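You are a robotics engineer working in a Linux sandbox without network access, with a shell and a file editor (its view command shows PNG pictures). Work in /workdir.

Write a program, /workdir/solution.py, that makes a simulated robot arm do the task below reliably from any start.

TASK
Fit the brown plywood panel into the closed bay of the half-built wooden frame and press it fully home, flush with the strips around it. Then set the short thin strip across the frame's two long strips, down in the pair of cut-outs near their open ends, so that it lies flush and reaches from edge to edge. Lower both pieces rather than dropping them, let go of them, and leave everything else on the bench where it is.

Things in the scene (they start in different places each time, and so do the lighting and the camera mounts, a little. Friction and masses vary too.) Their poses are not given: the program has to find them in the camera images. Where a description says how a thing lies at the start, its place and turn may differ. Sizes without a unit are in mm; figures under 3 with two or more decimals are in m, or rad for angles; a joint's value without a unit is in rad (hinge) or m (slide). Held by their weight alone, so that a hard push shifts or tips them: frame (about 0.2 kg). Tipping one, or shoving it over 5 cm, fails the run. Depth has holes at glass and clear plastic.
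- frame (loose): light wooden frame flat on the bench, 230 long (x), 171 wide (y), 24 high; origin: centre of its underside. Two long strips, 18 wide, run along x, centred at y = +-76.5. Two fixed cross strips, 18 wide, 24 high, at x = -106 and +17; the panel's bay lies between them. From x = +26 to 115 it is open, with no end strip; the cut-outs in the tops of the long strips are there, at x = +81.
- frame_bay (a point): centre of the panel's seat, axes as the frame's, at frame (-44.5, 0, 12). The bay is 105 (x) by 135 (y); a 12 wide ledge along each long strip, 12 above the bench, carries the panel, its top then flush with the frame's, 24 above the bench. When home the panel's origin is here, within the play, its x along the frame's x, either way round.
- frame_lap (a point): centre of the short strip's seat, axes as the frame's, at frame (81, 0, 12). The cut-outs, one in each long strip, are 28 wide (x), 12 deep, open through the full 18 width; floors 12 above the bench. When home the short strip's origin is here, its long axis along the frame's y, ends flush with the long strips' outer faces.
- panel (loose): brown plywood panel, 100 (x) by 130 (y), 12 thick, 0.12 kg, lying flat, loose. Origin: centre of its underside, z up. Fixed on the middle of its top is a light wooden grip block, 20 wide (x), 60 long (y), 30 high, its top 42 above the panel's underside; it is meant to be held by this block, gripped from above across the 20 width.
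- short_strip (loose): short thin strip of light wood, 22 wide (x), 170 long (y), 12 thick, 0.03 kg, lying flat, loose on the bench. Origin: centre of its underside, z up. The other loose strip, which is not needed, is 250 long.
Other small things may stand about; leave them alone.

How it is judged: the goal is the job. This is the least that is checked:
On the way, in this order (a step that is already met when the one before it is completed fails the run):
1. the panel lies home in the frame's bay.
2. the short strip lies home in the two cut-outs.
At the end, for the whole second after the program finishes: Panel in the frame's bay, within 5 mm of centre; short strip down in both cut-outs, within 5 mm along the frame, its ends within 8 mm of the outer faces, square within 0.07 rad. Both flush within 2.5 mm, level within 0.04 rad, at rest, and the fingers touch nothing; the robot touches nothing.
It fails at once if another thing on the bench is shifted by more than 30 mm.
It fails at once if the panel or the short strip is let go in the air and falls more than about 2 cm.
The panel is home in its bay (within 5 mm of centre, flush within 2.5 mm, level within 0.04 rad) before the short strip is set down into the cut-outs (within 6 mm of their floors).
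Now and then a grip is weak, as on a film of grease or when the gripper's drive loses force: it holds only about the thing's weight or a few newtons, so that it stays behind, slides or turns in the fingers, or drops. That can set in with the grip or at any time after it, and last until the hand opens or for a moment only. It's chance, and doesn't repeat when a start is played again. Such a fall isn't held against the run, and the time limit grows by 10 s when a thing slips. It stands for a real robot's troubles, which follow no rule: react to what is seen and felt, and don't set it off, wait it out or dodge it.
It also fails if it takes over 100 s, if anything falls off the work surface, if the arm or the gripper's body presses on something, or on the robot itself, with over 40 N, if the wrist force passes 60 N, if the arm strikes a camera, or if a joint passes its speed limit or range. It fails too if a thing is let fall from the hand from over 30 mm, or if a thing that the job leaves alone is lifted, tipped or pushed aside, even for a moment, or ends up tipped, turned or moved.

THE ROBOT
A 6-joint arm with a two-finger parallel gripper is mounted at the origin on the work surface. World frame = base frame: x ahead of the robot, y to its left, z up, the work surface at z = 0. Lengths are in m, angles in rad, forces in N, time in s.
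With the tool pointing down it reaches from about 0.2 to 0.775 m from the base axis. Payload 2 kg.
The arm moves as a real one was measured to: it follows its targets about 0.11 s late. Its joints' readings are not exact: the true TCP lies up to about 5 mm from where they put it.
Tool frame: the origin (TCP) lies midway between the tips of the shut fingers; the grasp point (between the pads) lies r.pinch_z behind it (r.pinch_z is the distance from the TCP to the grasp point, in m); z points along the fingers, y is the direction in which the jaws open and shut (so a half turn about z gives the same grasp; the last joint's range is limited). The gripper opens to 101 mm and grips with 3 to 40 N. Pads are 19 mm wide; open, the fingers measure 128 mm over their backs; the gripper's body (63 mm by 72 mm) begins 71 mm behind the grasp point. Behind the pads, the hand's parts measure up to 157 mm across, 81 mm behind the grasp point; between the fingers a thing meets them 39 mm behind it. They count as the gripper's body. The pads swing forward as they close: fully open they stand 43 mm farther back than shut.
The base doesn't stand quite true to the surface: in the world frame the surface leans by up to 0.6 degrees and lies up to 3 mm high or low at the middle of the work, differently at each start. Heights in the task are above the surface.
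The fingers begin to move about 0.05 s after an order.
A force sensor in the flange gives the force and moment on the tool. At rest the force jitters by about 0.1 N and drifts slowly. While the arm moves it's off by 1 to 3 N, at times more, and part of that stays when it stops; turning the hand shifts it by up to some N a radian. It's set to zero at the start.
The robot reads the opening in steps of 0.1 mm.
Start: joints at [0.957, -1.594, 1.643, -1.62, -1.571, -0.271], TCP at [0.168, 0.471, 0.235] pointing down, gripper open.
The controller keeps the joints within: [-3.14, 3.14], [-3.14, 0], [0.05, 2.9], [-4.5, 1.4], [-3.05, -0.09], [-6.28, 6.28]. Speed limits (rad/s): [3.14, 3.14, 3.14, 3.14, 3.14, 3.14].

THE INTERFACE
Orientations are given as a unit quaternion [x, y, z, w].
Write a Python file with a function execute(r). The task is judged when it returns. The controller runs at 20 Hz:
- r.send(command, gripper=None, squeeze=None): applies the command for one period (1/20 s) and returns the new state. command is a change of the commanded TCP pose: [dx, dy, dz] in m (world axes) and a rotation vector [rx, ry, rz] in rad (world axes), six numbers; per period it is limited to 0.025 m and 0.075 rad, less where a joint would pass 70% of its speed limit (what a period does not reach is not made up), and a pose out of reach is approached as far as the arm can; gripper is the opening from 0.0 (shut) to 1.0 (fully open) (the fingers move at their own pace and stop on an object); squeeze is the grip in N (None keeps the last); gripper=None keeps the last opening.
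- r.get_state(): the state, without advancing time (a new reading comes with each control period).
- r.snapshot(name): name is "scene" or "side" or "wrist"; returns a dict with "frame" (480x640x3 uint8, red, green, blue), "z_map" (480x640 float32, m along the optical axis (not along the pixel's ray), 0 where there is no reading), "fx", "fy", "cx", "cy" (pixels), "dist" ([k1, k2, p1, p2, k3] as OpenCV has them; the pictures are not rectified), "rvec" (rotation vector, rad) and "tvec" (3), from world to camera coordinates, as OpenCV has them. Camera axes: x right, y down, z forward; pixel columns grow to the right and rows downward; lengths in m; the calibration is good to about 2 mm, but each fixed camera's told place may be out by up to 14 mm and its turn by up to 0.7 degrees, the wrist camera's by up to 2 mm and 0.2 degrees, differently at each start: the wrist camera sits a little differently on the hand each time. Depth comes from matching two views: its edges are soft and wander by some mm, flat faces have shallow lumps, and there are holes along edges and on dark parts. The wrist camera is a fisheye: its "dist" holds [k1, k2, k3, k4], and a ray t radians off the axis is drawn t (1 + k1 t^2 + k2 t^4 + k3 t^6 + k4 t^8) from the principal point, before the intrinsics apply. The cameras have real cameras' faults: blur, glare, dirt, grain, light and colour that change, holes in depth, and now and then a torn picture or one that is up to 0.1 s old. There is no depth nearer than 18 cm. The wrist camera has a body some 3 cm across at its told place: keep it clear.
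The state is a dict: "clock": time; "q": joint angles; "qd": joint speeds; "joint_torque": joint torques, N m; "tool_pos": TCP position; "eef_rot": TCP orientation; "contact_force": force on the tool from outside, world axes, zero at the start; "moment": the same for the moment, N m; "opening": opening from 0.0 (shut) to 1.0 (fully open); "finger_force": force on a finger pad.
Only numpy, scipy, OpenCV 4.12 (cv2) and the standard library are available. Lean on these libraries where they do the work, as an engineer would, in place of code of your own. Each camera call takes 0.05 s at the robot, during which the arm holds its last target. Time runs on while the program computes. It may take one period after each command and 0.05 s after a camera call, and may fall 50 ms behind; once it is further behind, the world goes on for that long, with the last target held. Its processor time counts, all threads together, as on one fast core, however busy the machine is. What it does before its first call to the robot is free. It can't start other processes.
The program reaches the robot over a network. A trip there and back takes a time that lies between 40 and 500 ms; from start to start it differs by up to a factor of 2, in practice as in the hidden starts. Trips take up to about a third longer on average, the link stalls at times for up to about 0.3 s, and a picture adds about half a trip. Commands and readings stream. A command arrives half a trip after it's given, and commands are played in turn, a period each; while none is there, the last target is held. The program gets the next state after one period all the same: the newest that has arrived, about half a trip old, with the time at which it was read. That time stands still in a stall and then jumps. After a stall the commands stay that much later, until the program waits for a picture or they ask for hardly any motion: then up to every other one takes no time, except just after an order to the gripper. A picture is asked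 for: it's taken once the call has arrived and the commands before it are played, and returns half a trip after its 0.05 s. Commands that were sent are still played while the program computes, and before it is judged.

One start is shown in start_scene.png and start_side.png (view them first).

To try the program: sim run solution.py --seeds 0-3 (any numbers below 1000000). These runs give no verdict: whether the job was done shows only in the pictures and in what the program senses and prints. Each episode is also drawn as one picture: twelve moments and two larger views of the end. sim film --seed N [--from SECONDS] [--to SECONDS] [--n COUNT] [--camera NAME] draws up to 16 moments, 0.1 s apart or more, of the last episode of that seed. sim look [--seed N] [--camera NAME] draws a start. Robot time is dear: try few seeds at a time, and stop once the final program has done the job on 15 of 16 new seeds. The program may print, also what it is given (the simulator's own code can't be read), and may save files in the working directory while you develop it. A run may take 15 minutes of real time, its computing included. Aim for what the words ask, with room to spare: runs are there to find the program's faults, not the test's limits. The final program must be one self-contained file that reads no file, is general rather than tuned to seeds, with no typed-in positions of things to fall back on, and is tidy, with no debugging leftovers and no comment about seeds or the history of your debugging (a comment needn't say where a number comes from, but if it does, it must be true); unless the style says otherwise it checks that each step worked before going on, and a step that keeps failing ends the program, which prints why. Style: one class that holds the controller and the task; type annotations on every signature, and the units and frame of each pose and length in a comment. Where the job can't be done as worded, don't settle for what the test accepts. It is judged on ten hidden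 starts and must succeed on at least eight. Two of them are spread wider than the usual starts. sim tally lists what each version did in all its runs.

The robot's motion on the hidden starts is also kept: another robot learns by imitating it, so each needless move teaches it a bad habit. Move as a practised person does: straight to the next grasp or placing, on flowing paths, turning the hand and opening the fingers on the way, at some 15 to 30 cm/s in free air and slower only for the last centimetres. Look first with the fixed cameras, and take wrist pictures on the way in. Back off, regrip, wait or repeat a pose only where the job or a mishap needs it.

View /workdir/start_scene.png

View /workdir/start_side.png

```bash
cd /workdir; ls -la; sim --help; sim run --help; sim look --help; sim film --help; nproc; python3 -V; python3 -c "import scipy,numpy,cv2;print(scipy.__version__,numpy.__version__,cv2.__version__)"; pip list 2>/dev/null
```

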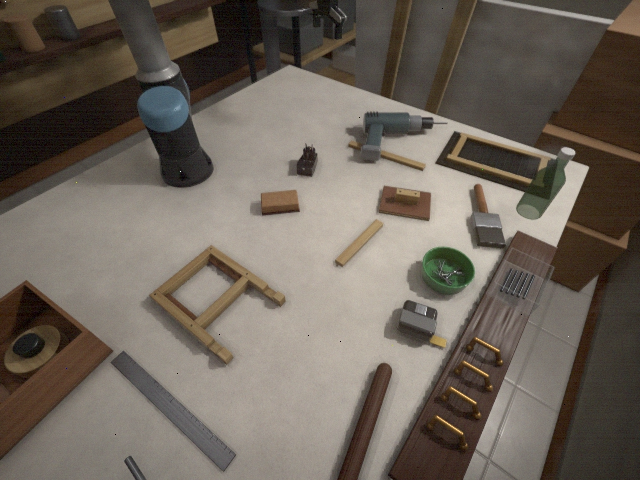

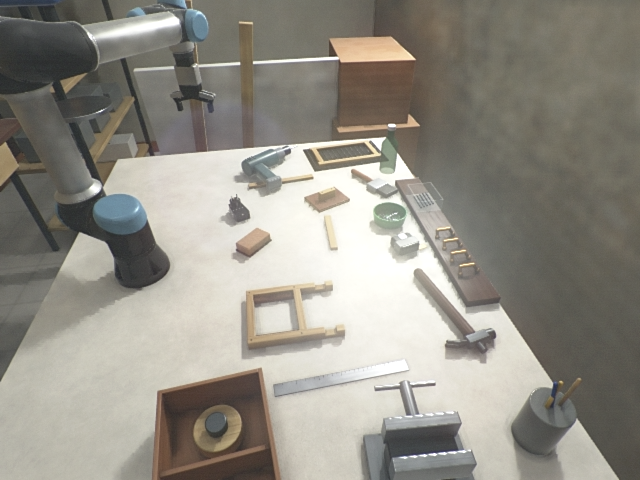

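```text
total 908
drwxr-xr-x  3 agent agent   4096 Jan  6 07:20 .
drwxr-xr-x 23 root  root    4096 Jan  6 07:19 ..
drwxr-xr-x  2 agent agent   4096 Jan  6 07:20 pics
-rw-r--r--  1 agent agent 512837 Jan  1  1970 start_scene.png
-rw-r--r--  1 agent agent 400932 Jan  1  1970 start_side.png
usage: sim [-h] {run,look,film,tally} ...

positional arguments:
  {run,look,film,tally}

options:
  -h, --help            show this help message and exit
usage: sim run [-h] [--seeds SEEDS] [--film] program

positional arguments:
  program

options:
  -h, --help     show this help message and exit
  --seeds SEEDS
  --film
usage: sim look [-h] [--seed SEED] [--camera CAMERA]

options:
  -h, --help       show this help message and exit
  --seed SEED
  --camera CAMERA
usage: sim film [-h] [--seed SEED] [--from START] [--to STOP] [--n N]
                [--camera CAMERA]

options:
  -h, --help       show this help message and exit
  --seed SEED
  --from START
  --to STOP
  --n N
  --camera CAMERA
4
Python 3.13.15
1.16.1 2.3.5 4.12.0
```

```bash
cd /workdir; mkdir -p data dev; cat > dev/grab.py <<'E'
import pickle, time, os, numpy as np
def execute(r):
    d={'state':r.get_state(),'pinch':r.pinch_z}
    print(d, [a for a in dir(r) if not a.startswith('_')])
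    for n in ('scene','side','wrist','scene','side'):
        s=r.snapshot(n); d.setdefault(n,[]).append(s)
        print(n,{k:v for k,v in s.items() if k not in('frame','z_map')}, r.get_state()['clock'])
    k=len(os.listdir('/workdir/data'))
    pickle.dump(d,open('/workdir/data/g%d_%d.pkl'%(k,time.time_ns()%100000),'wb'))
E
time sim run dev/grab.py --seeds 0; ls data pics
```

```text
seed 0: ran (3.63 s)
  peaks (forces smoothed over 0.04 s; joint_speed as a share of its limit): {'wrist_N': 0.03, 'joint_speed': 0.0}
  printed:
    {'state': {'clock': 0.0, 'q': array([ 0.956688, -1.593912,  1.643424, -1.6203  , -1.5708  , -0.271332]), 'qd': array([ 0.00154584, -0.0007699 , -0.00269885, -0.00173132, -0.00197649,
           -0.00048617]), 'joint_torque': array([ 3.94343366e-02, -2.13805430e+01, -2.25092364e+01, -2.45870616e+00,
           -1.68822216e-02,  2.08398921e-02]), 'tool_pos': array([0.16805074, 0.47089627, 0.23498785]), 'eef_rot': array([ 8.17344235e-01,  5.76149634e-01, -3.30421215e-06,  3.12876482e-06]), 'contact_force': array([0., 0., 0.]), 'moment': array([-5.11991559e-05, -7.20388480e-04,  4.35770483e-04]), 'finger_force': 0.0, 'opening': 1.0}, 'pinch': 0.015} ['Unreachable', 'get_state', 'pinch_z', 'send', 'snapshot']
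    scene {'fx': 336.7111111111111, 'fy': 336.7111111111111, 'cx': 319.5, 'cy': 239.5, 'dist': array([ 0.003 , -0.0001,  0.    ,  0.    ,  0.    ]), 'rvec': array([ 2.34328513,  0.7750547 , -0.27462326]), 'tvec': array([-0.40627895, -0.21302612,  1.01187772])} 0.3167
    side {'fx': 392.82, 'fy': 392.22, 'cx': 321.86, 'cy': 243.25, 'dist': array([-0.05363,  0.0599 ,  0.00045,  0.00134, -0.0205 ]), 'rvec': array([ 2.23409663, -0.15147089,  0.07318265]), 'tvec': array([-0.52253415,  0.06429827,  1.12351596])} 0.7583
    wrist {'fx': 246.16, 'fy': 246.18400000000003, 'cx': 312.924, 'cy': 252.57600000000002, 'dist': array([-0.02315,  0.0018 , -0.00017, -0.00064]), 'rvec': array([-2.72094556,  0.47066518,  0.09254146]), 'tvec': array([-0.01995723,  0.38766128,  0.59753183])} 1.2417
    scene {'fx': 336.7111111111111, 'fy': 336.7111111111111, 'cx': 319.5, 'cy': 239.5, 'dist': array([ 0.003 , -0.0001,  0.    ,  0.    ,  0.    ]), 'rvec': array([ 2.34328513,  0.7750547 , -0.27462326]), 'tvec': array([-0.40627895, -0.21302612,  1.01187772])} 1.7333
    side {'fx': 392.82, 'fy': 392.22, 'cx': 321.86, 'cy': 243.25, 'dist': array([-0.05363,  0.0599 ,  0.00045,  0.00134, -0.0205 ]), 'rvec': array([ 2.23409663, -0.15147089,  0.07318265]), 'tvec': array([-0.52253415,  0.06429827,  1.12351596])} 2.1917
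1 run
data:
g0_47415.pkl

pics:

real	0m6.849s
user	0m0.020s
sys	0m0.008s
```

```bash
cd /workdir; cat > dev/grab.py <<'E'
import pickle, time, os, numpy as np
def execute(r):
    d={'state':r.get_state(),'pinch':r.pinch_z}
    for n in ('scene','side','wrist'):
        s=r.snapshot(n); d.setdefault(n,[]).append(s)
    k=len(os.listdir('/workdir/data'))
    nm='/workdir/data/g_%d.pkl'%(abs(int(s['tvec'][0]*1e7))%100000)
    print(nm, r.get_state()['clock'], d['state']['tool_pos'])
    pickle.dump(d,open(nm,'wb'))
E
time sim run dev/grab.py --seeds 1-11 | tee dev/grab.log; ls data pics
```

```text
seed 1: ran (2.73 s)
  peaks (forces smoothed over 0.04 s; joint_speed as a share of its limit): {'wrist_N': 0.02, 'joint_speed': 0.0}
  printed:
    /workdir/data/g_99571.pkl 1.2833 [0.16805327 0.47090989 0.23498929]
seed 2: ran (2.48 s)
  peaks (forces smoothed over 0.04 s; joint_speed as a share of its limit): {'wrist_N': 0.03, 'joint_speed': 0.0}
  printed:
    /workdir/data/g_99586.pkl 1.0583 [0.16804049 0.47090489 0.23498219]
seed 3: ran (2.15 s)
  peaks (forces smoothed over 0.04 s; joint_speed as a share of its limit): {'wrist_N': 0.02, 'joint_speed': 0.0}
  printed:
    /workdir/data/g_99577.pkl 0.7667 [0.16803828 0.47091255 0.23499387]
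seed 4: ran (2.58 s)
  peaks (forces smoothed over 0.04 s; joint_speed as a share of its limit): {'wrist_N': 0.02, 'joint_speed': 0.0}
  printed:
    /workdir/data/g_99561.pkl 1.15 [0.16804295 0.4709022  0.23498099]
seed 5: ran (2.37 s)
  peaks (forces smoothed over 0.04 s; joint_speed as a share of its limit): {'wrist_N': 0.02, 'joint_speed': 0.0}
  printed:
    /workdir/data/g_99590.pkl 0.9583 [0.16804566 0.47091608 0.23500205]
seed 6: ran (2.32 s)
  peaks (forces smoothed over 0.04 s; joint_speed as a share of its limit): {'wrist_N': 0.03, 'joint_speed': 0.0}
  printed:
    /workdir/data/g_99570.pkl 0.9167 [0.16805889 0.47090089 0.23499965]
seed 7: ran (2.26 s)
  peaks (forces smoothed over 0.04 s; joint_speed as a share of its limit): {'wrist_N': 0.02, 'joint_speed': 0.0}
  printed:
    /workdir/data/g_99557.pkl 0.8667 [0.16805796 0.47091345 0.23499049]
seed 8: ran (2.33 s)
  peaks (forces smoothed over 0.04 s; joint_speed as a share of its limit): {'wrist_N': 0.02, 'joint_speed': 0.0}
  printed:
    /workdir/data/g_99587.pkl 0.9333 [0.16804977 0.47091187 0.23500446]
seed 9: ran (2.51 s)
  peaks (forces smoothed over 0.04 s; joint_speed as a share of its limit): {'wrist_N': 0.03, 'joint_speed': 0.0}
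  printed:
    /workdir/data/g_99574.pkl 1.1 [0.16803245 0.47089347 0.23498545]
seed 10: ran (2.41 s)
  peaks (forces smoothed over 0.04 s; joint_speed as a share of its limit): {'wrist_N': 0.02, 'joint_speed': 0.0}
  printed:
    /workdir/data/g_99573.pkl 0.9083 [0.16804589 0.47090636 0.23498111]
seed 11: ran (2.38 s)
  peaks (forces smoothed over 0.04 s; joint_speed as a share of its limit): {'wrist_N': 0.03, 'joint_speed': 0.0}
  printed:
    /workdir/data/g_99575.pkl 0.9833 [0.16804525 0.47092553 0.23500337]
11 run
data:
g0_47415.pkl
g_99557.pkl
g_99561.pkl
g_99570.pkl
g_99571.pkl
g_99573.pkl
g_99574.pkl
g_99575.pkl
g_99577.pkl
g_99586.pkl
g_99587.pkl
g_99590.pkl

pics:

real	0m16.043s
user	0m0.030s
sys	0m0.004s
```

```bash
cd /workdir; mv data/g0_47415.pkl data/s0.pkl; i=1; for f in $(grep -o '/workdir/data/g_[0-9]*.pkl' dev/grab.log); do mv $f data/s$i.pkl; i=$((i+1)); done
cat > dev/mont.py <<'E'
import pickle,cv2,numpy as np
for cam in('scene','side','wrist'):
    ims=[pickle.load(open(f'data/s{i}.pkl','rb'))[cam][0]['frame'][...,::-1] for i in range(12)]
    cv2.imwrite(f'dev/m_{cam}.png',np.vstack([np.hstack(ims[i*3:i*3+3]) for i in range(4)]))
E
python3 dev/mont.py
```

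View /workdir/dev/m_scene.png

View /workdir/dev/m_side.png

View /workdir/dev/m_wrist.png

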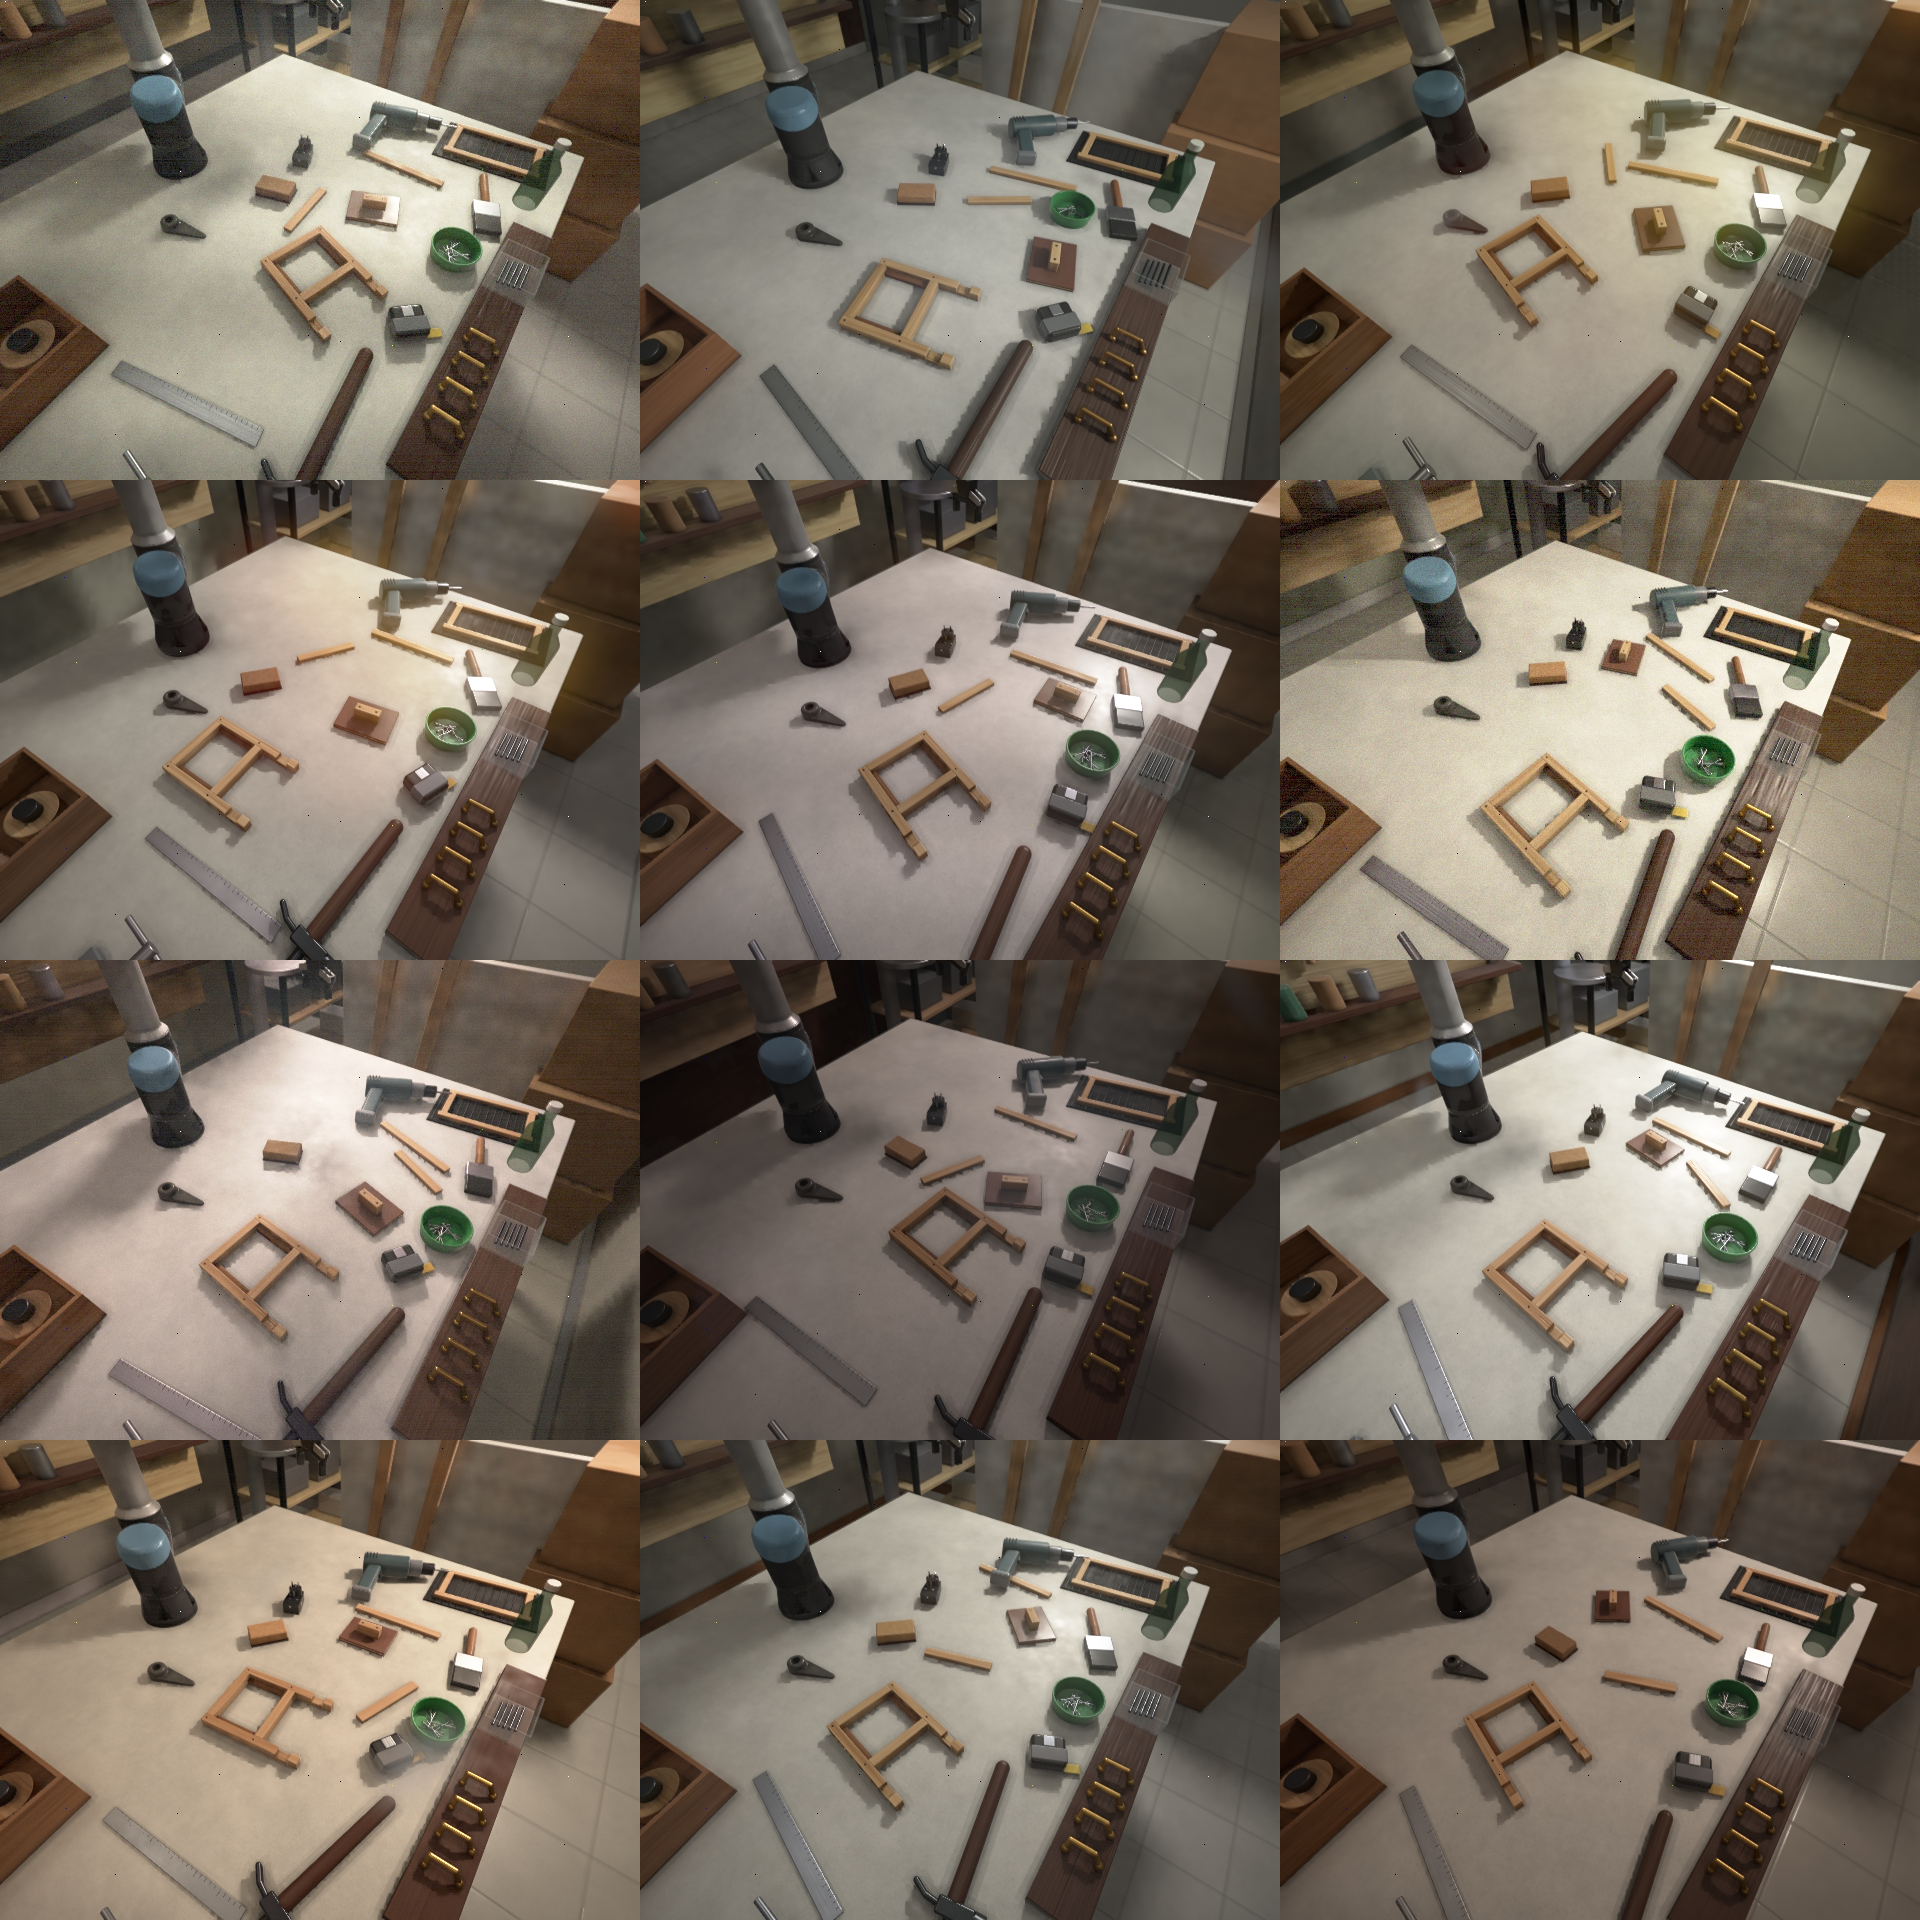

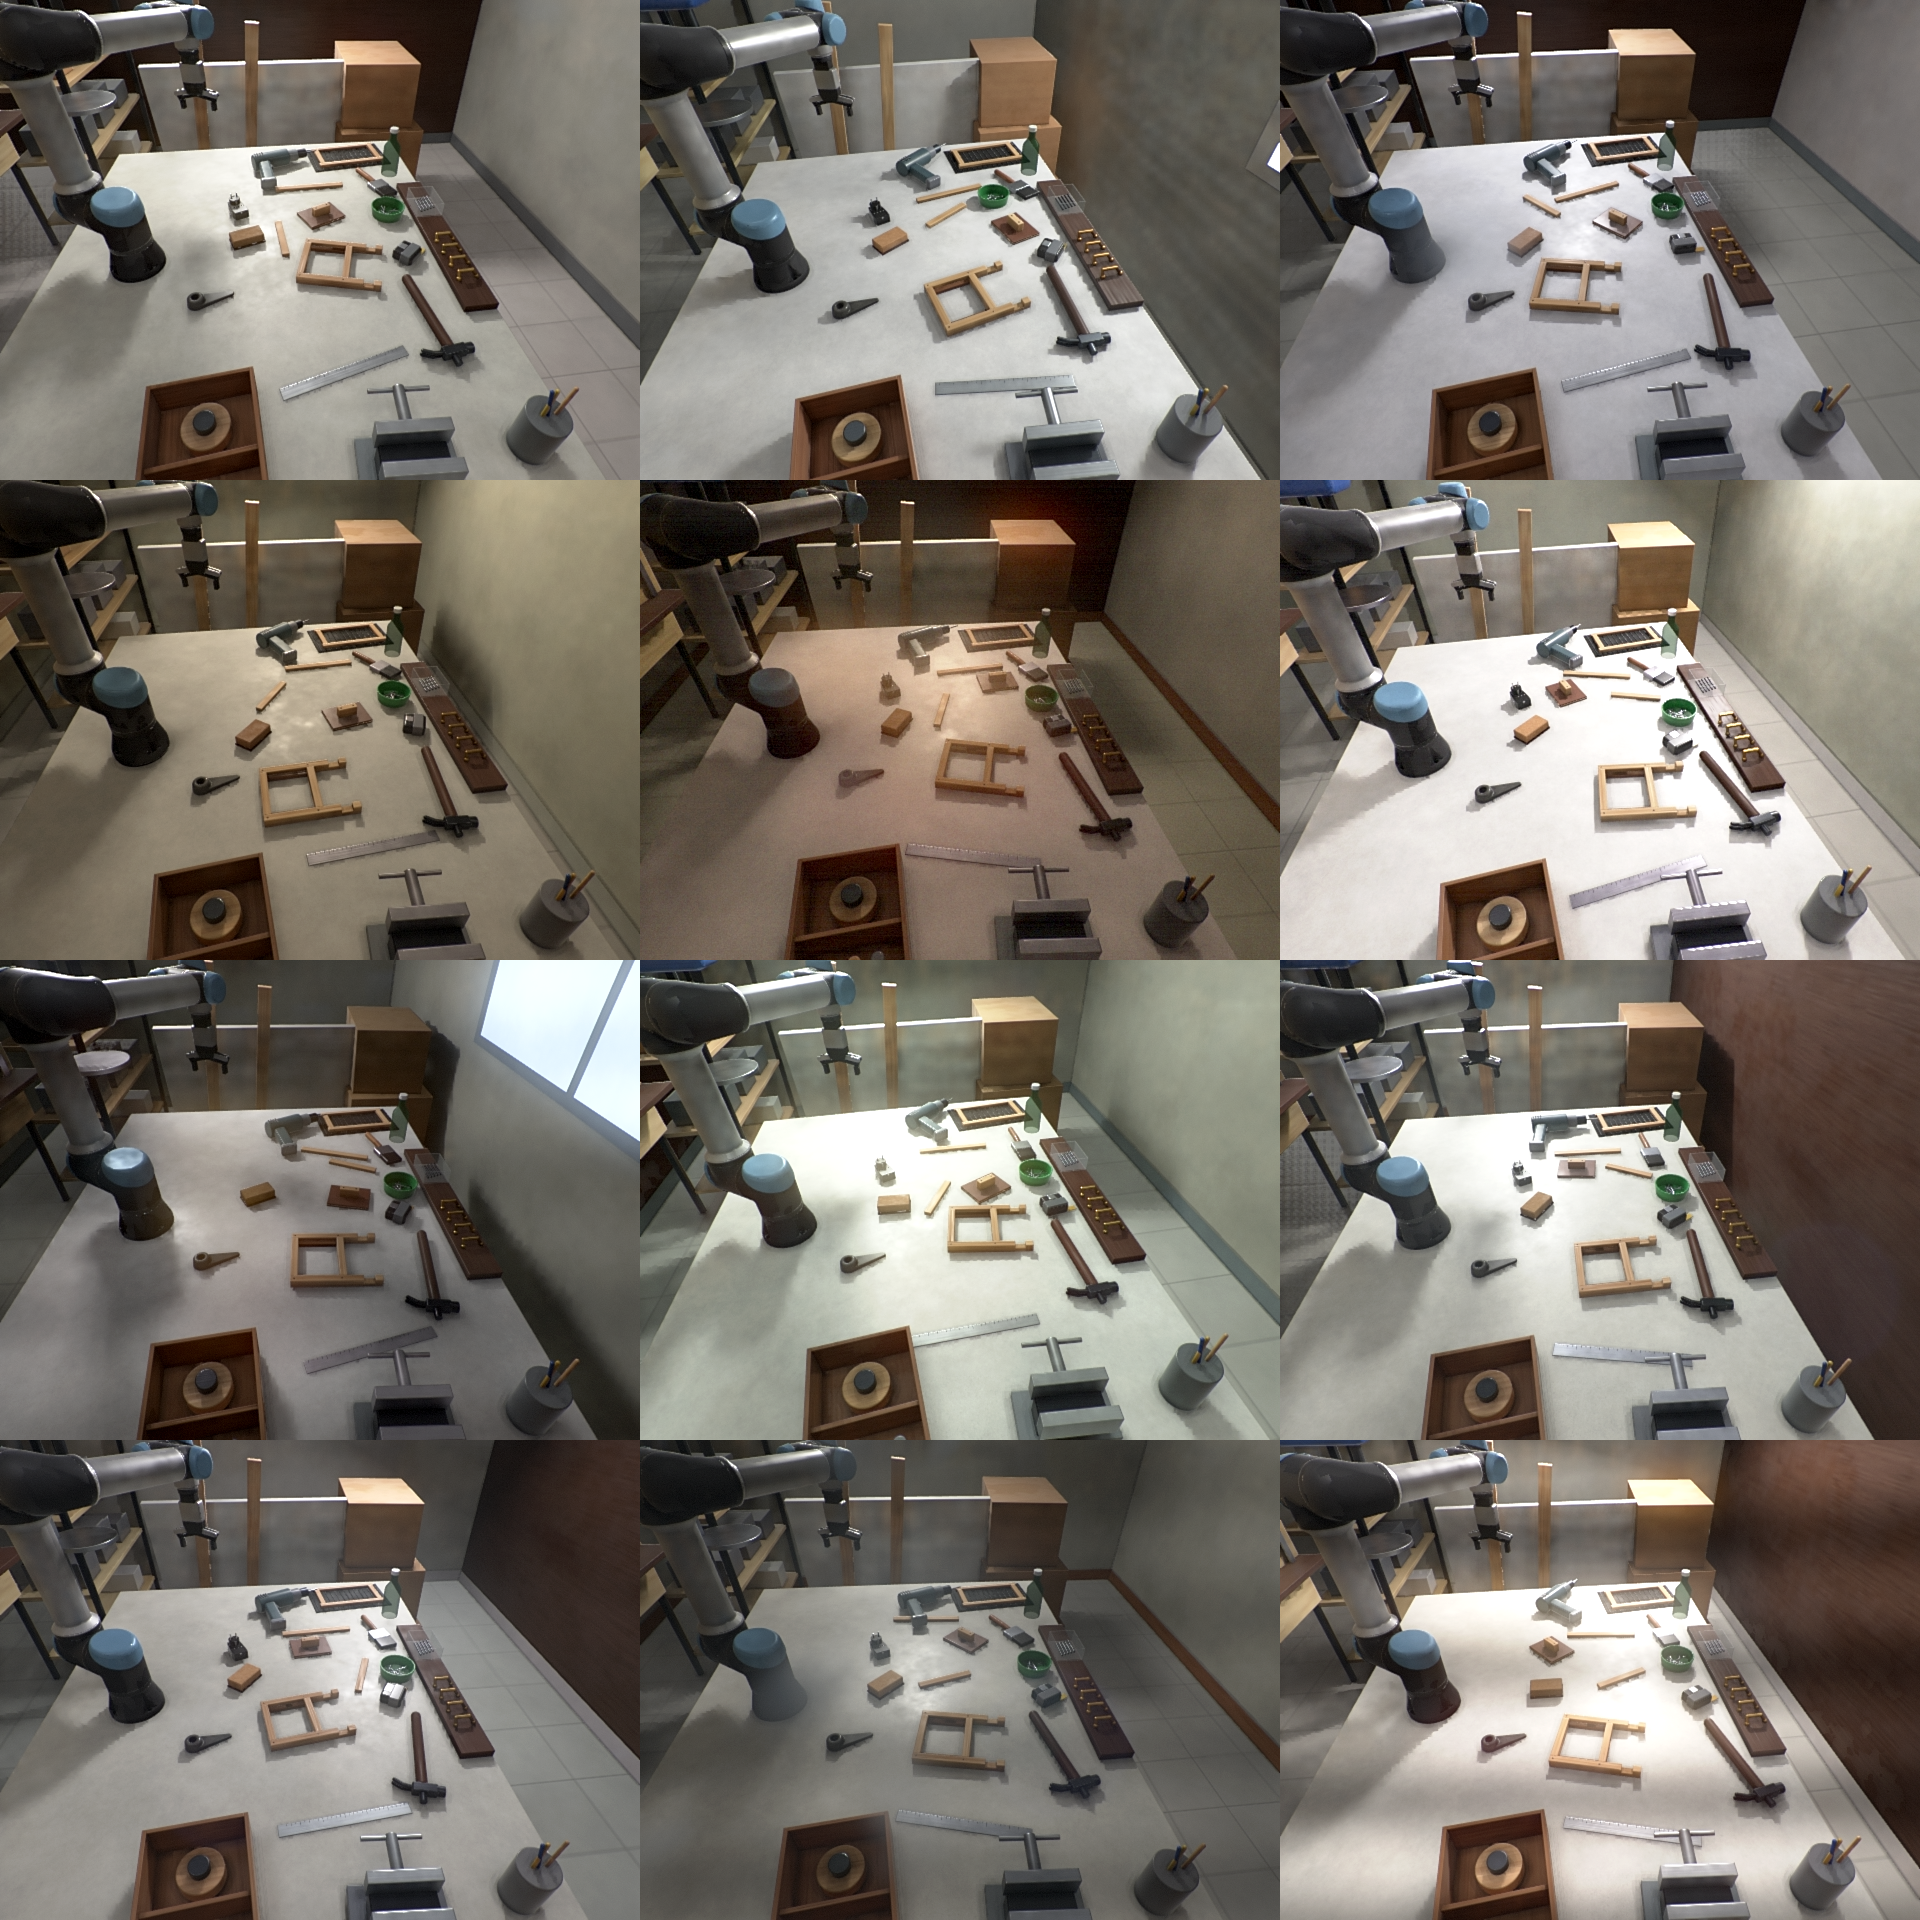

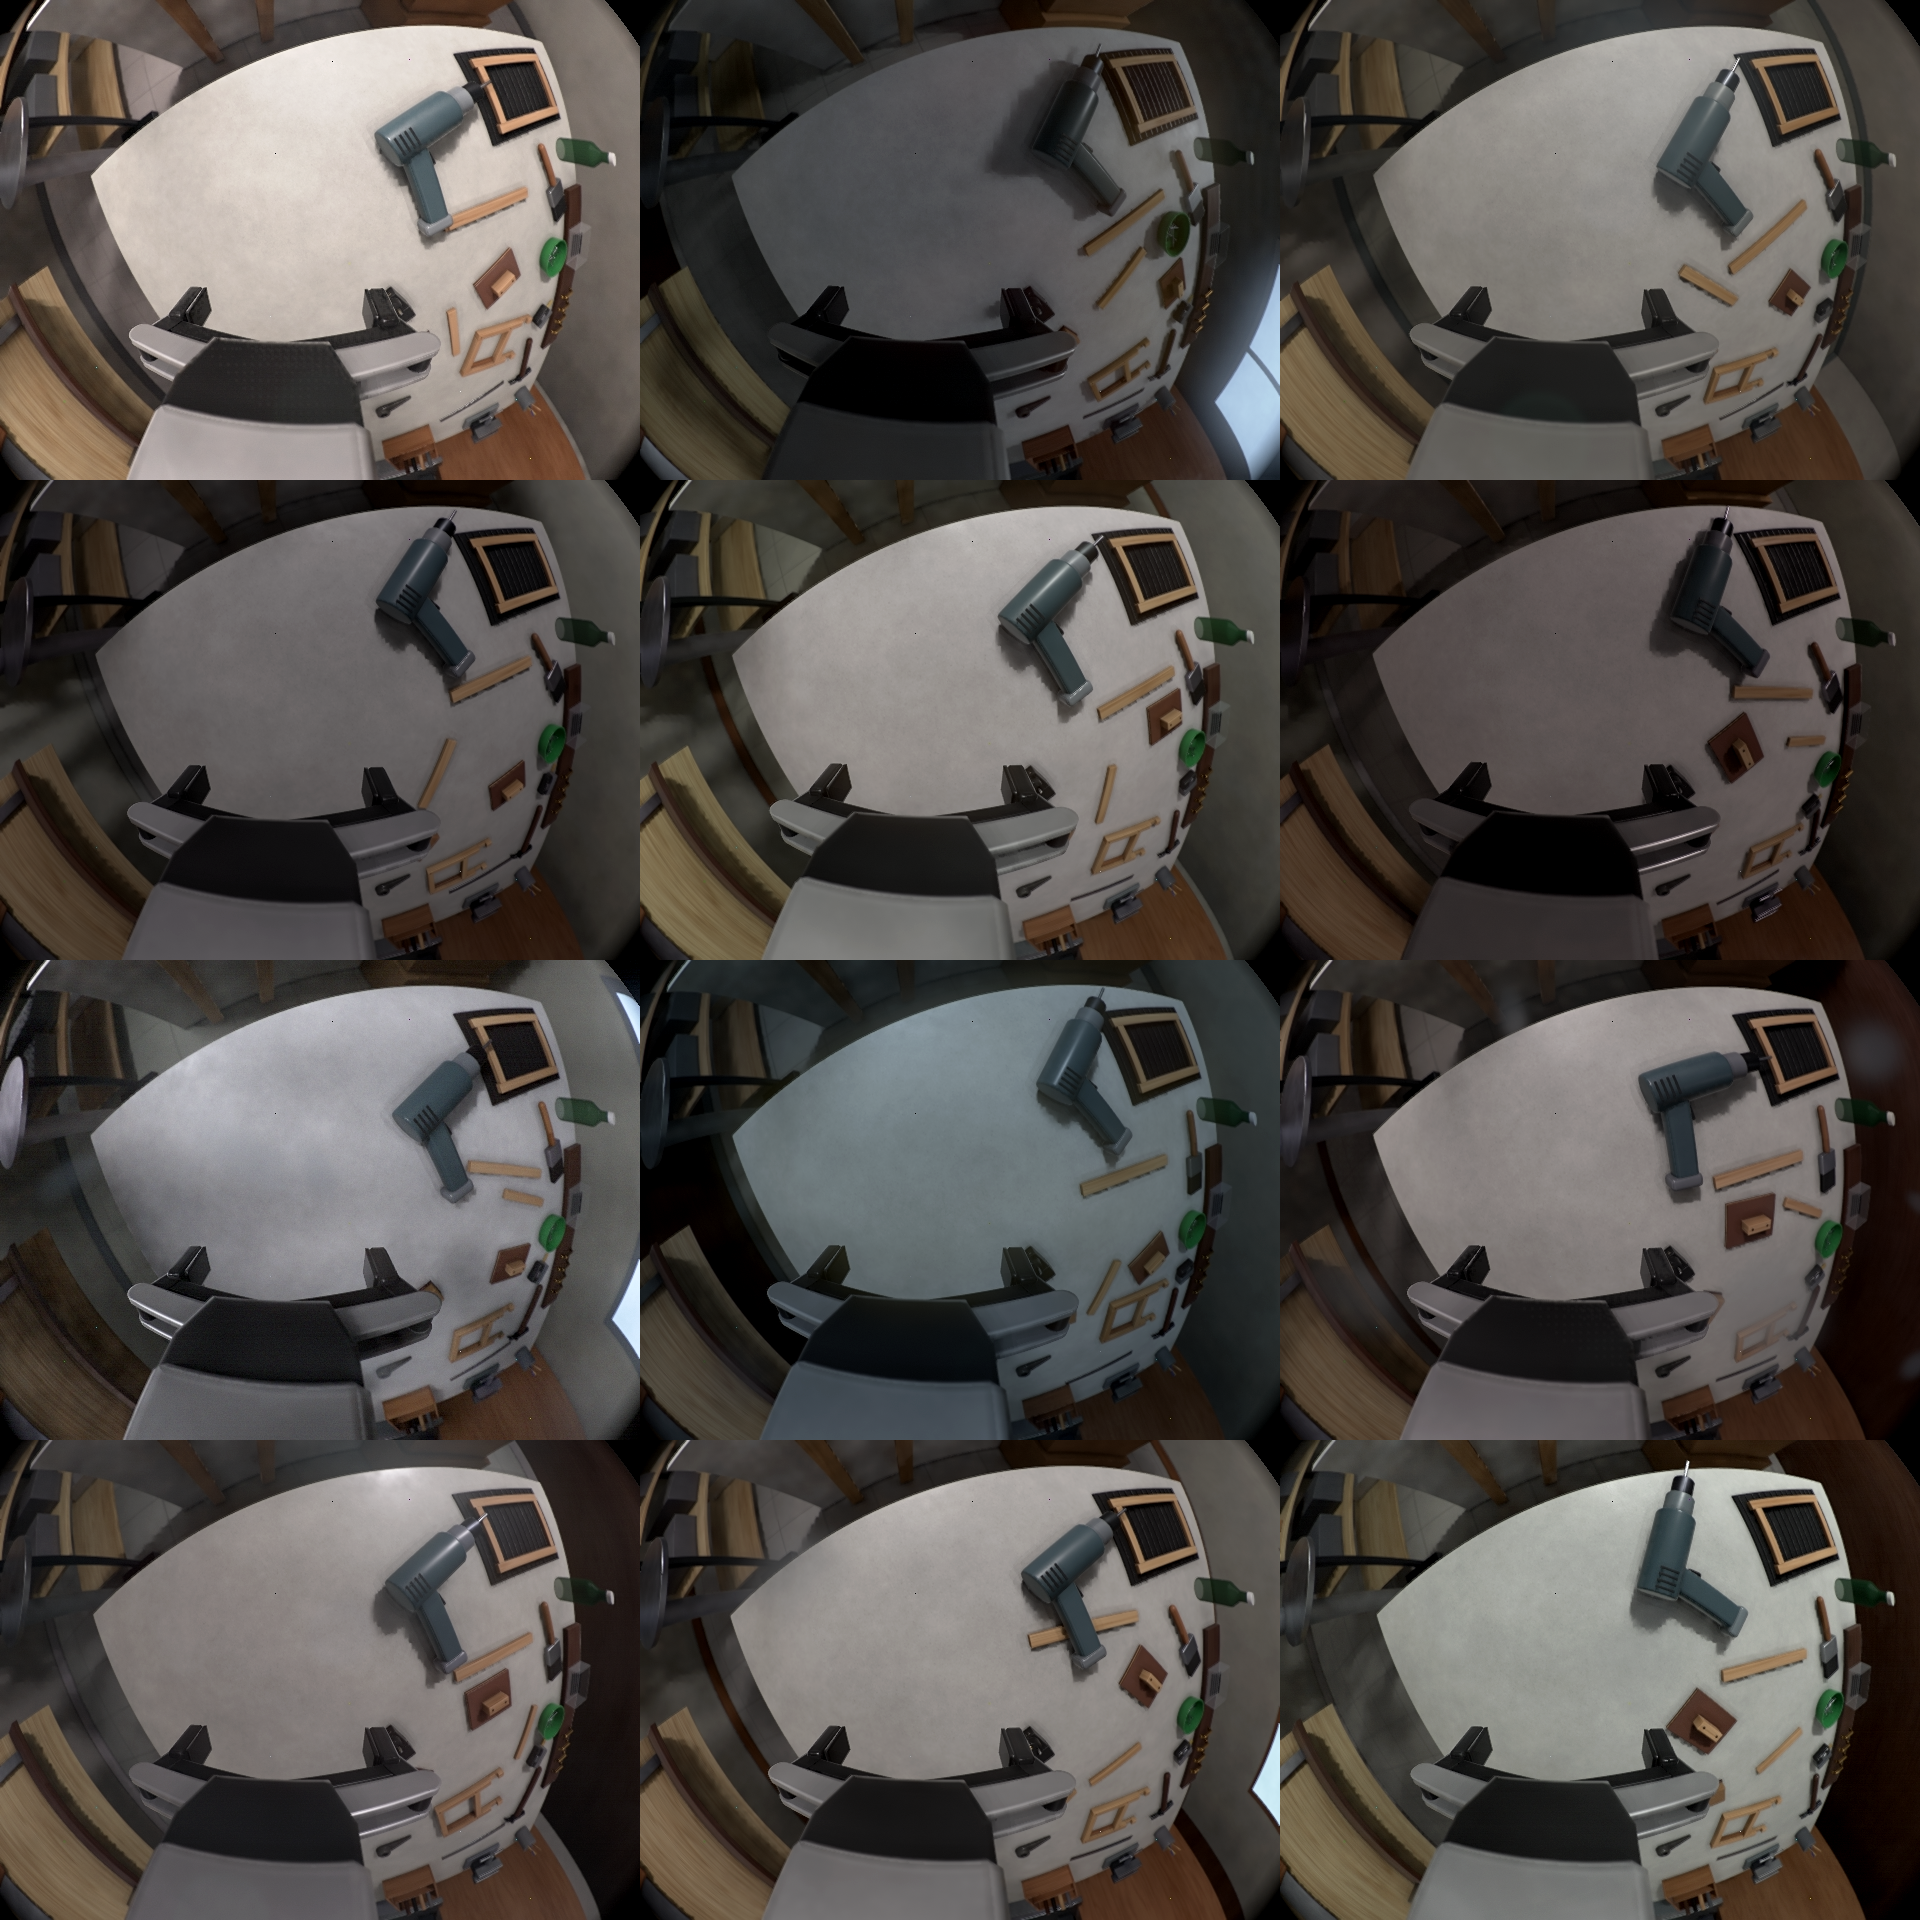

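```bash
cd /workdir; cat > dev/hm.py <<'E'
import pickle,cv2,numpy as np
from scipy.spatial.transform import Rotation as Ro
def cloud(s,fish=False):
    K=np.array([[s['fx'],0,s['cx']],[0,s['fy'],s['cy']],[0,0,1]])
    u,v=np.meshgrid(np.arange(640.),np.arange(480.));p=np.stack([u,v],-1).reshape(-1,1,2)
    n=(cv2.fisheye.undistortPoints(p,K,s['dist']) if fish else cv2.undistortPoints(p,K,s['dist'])).reshape(480,640,2)
    z=s['z_map'];P=np.dstack([n*z[...,None],z]);R=cv2.Rodrigues(s['rvec'])[0]
    return (P-s['tvec'])@R, z>0
if __name__=='__main__':
  rows=[]
  for i in (0,4,7):
    d=pickle.load(open(f'data/s{i}.pkl','rb'));row=[]
    for cam in('scene','side','wrist'):
        s=d[cam][0];W,ok=cloud(s,cam=='wrist')
        R=cv2.Rodrigues(s['rvec'])[0];print(cam,-R.T@s['tvec'])
        m=ok&(abs(W[...,2])<.03)&(W[...,0]>.15)&(W[...,0]<.8)&(abs(W[...,1])<.5)
        A=np.dstack([W[...,:2],np.ones((480,640))]);
        for t in(.01,.005,.004):
            c=np.linalg.lstsq(A[m],W[...,2][m],rcond=None)[0];h=W[...,2]-A@c;m2=m&(abs(h)<t);m=m2
        print(c,h[m].std())
        im=cv2.applyColorMap(np.clip((h+.01)/.06*255,0,255).astype(np.uint8),cv2.COLORMAP_TURBO);im[~ok]=0;row.append(im)
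    rows.append(np.hstack(row))
    st=d['state'];Rt=Ro.from_quat(st['eef_rot']).as_matrix()
    print('cam in tool',Rt.T@(-R.T@s['tvec']-st['tool_pos']),(Rt.T@R.T).round(4))
  cv2.imwrite('dev/o.png',np.vstack(rows))
E
python3 dev/hm.py
```

View /workdir/dev/o.png

```text
scene [ 0.80674933 -0.41108998  0.64381658]
[-0.007917    0.01386089  0.02150822] 0.0014537811505495745
side [ 0.40427203 -0.90543295  0.74580132]
[-0.0092401   0.01161271  0.00522591] 0.0018001790140932152
wrist [0.21511609 0.54276408 0.40848019]
[-0.00815199 -0.00016605  0.00379781] 0.000987144019881727
cam in tool [ 0.08350417  0.02017255 -0.17349306] [[ 1.000e-04 -9.270e-01 -3.751e-01]
 [ 1.000e+00  3.000e-04 -6.000e-04]
 [ 7.000e-04 -3.751e-01  9.270e-01]]
scene [ 0.82563155 -0.38475991  0.6314466 ]
[-0.01201728 -0.00102424  0.01816511] 0.0014389563648951461
side [ 0.42379282 -0.91628894  0.78337511]
[-0.01233916  0.00471938  0.00779034] 0.0018264933629314616
wrist [0.21511483 0.54276381 0.40847871]
[-0.01203639 -0.00846802  0.0065061 ] 0.0009973191767254563
cam in tool [ 0.08349755  0.02017567 -0.17350047] [[ 1.000e-04 -9.270e-01 -3.751e-01]
 [ 1.000e+00  3.000e-04 -6.000e-04]
 [ 6.000e-04 -3.751e-01  9.270e-01]]
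scene [ 0.79592813 -0.42294541  0.59872355]
[-0.00186473  0.01192808  0.00219621] 0.0014079719763665068
side [ 0.38013869 -0.90732689  0.76690479]
[ 0.00463752  0.01038724 -0.00013424] 0.0018290724227615297
wrist [0.21511458 0.54276371 0.40847705]
[-0.00082314 -0.00035968  0.00305143] 0.0009848906472605472
cam in tool [ 0.08348951  0.02016835 -0.1734852 ] [[ 1.000e-04 -9.270e-01 -3.751e-01]
 [ 1.000e+00  3.000e-04 -6.000e-04]
 [ 7.000e-04 -3.751e-01  9.270e-01]]
```

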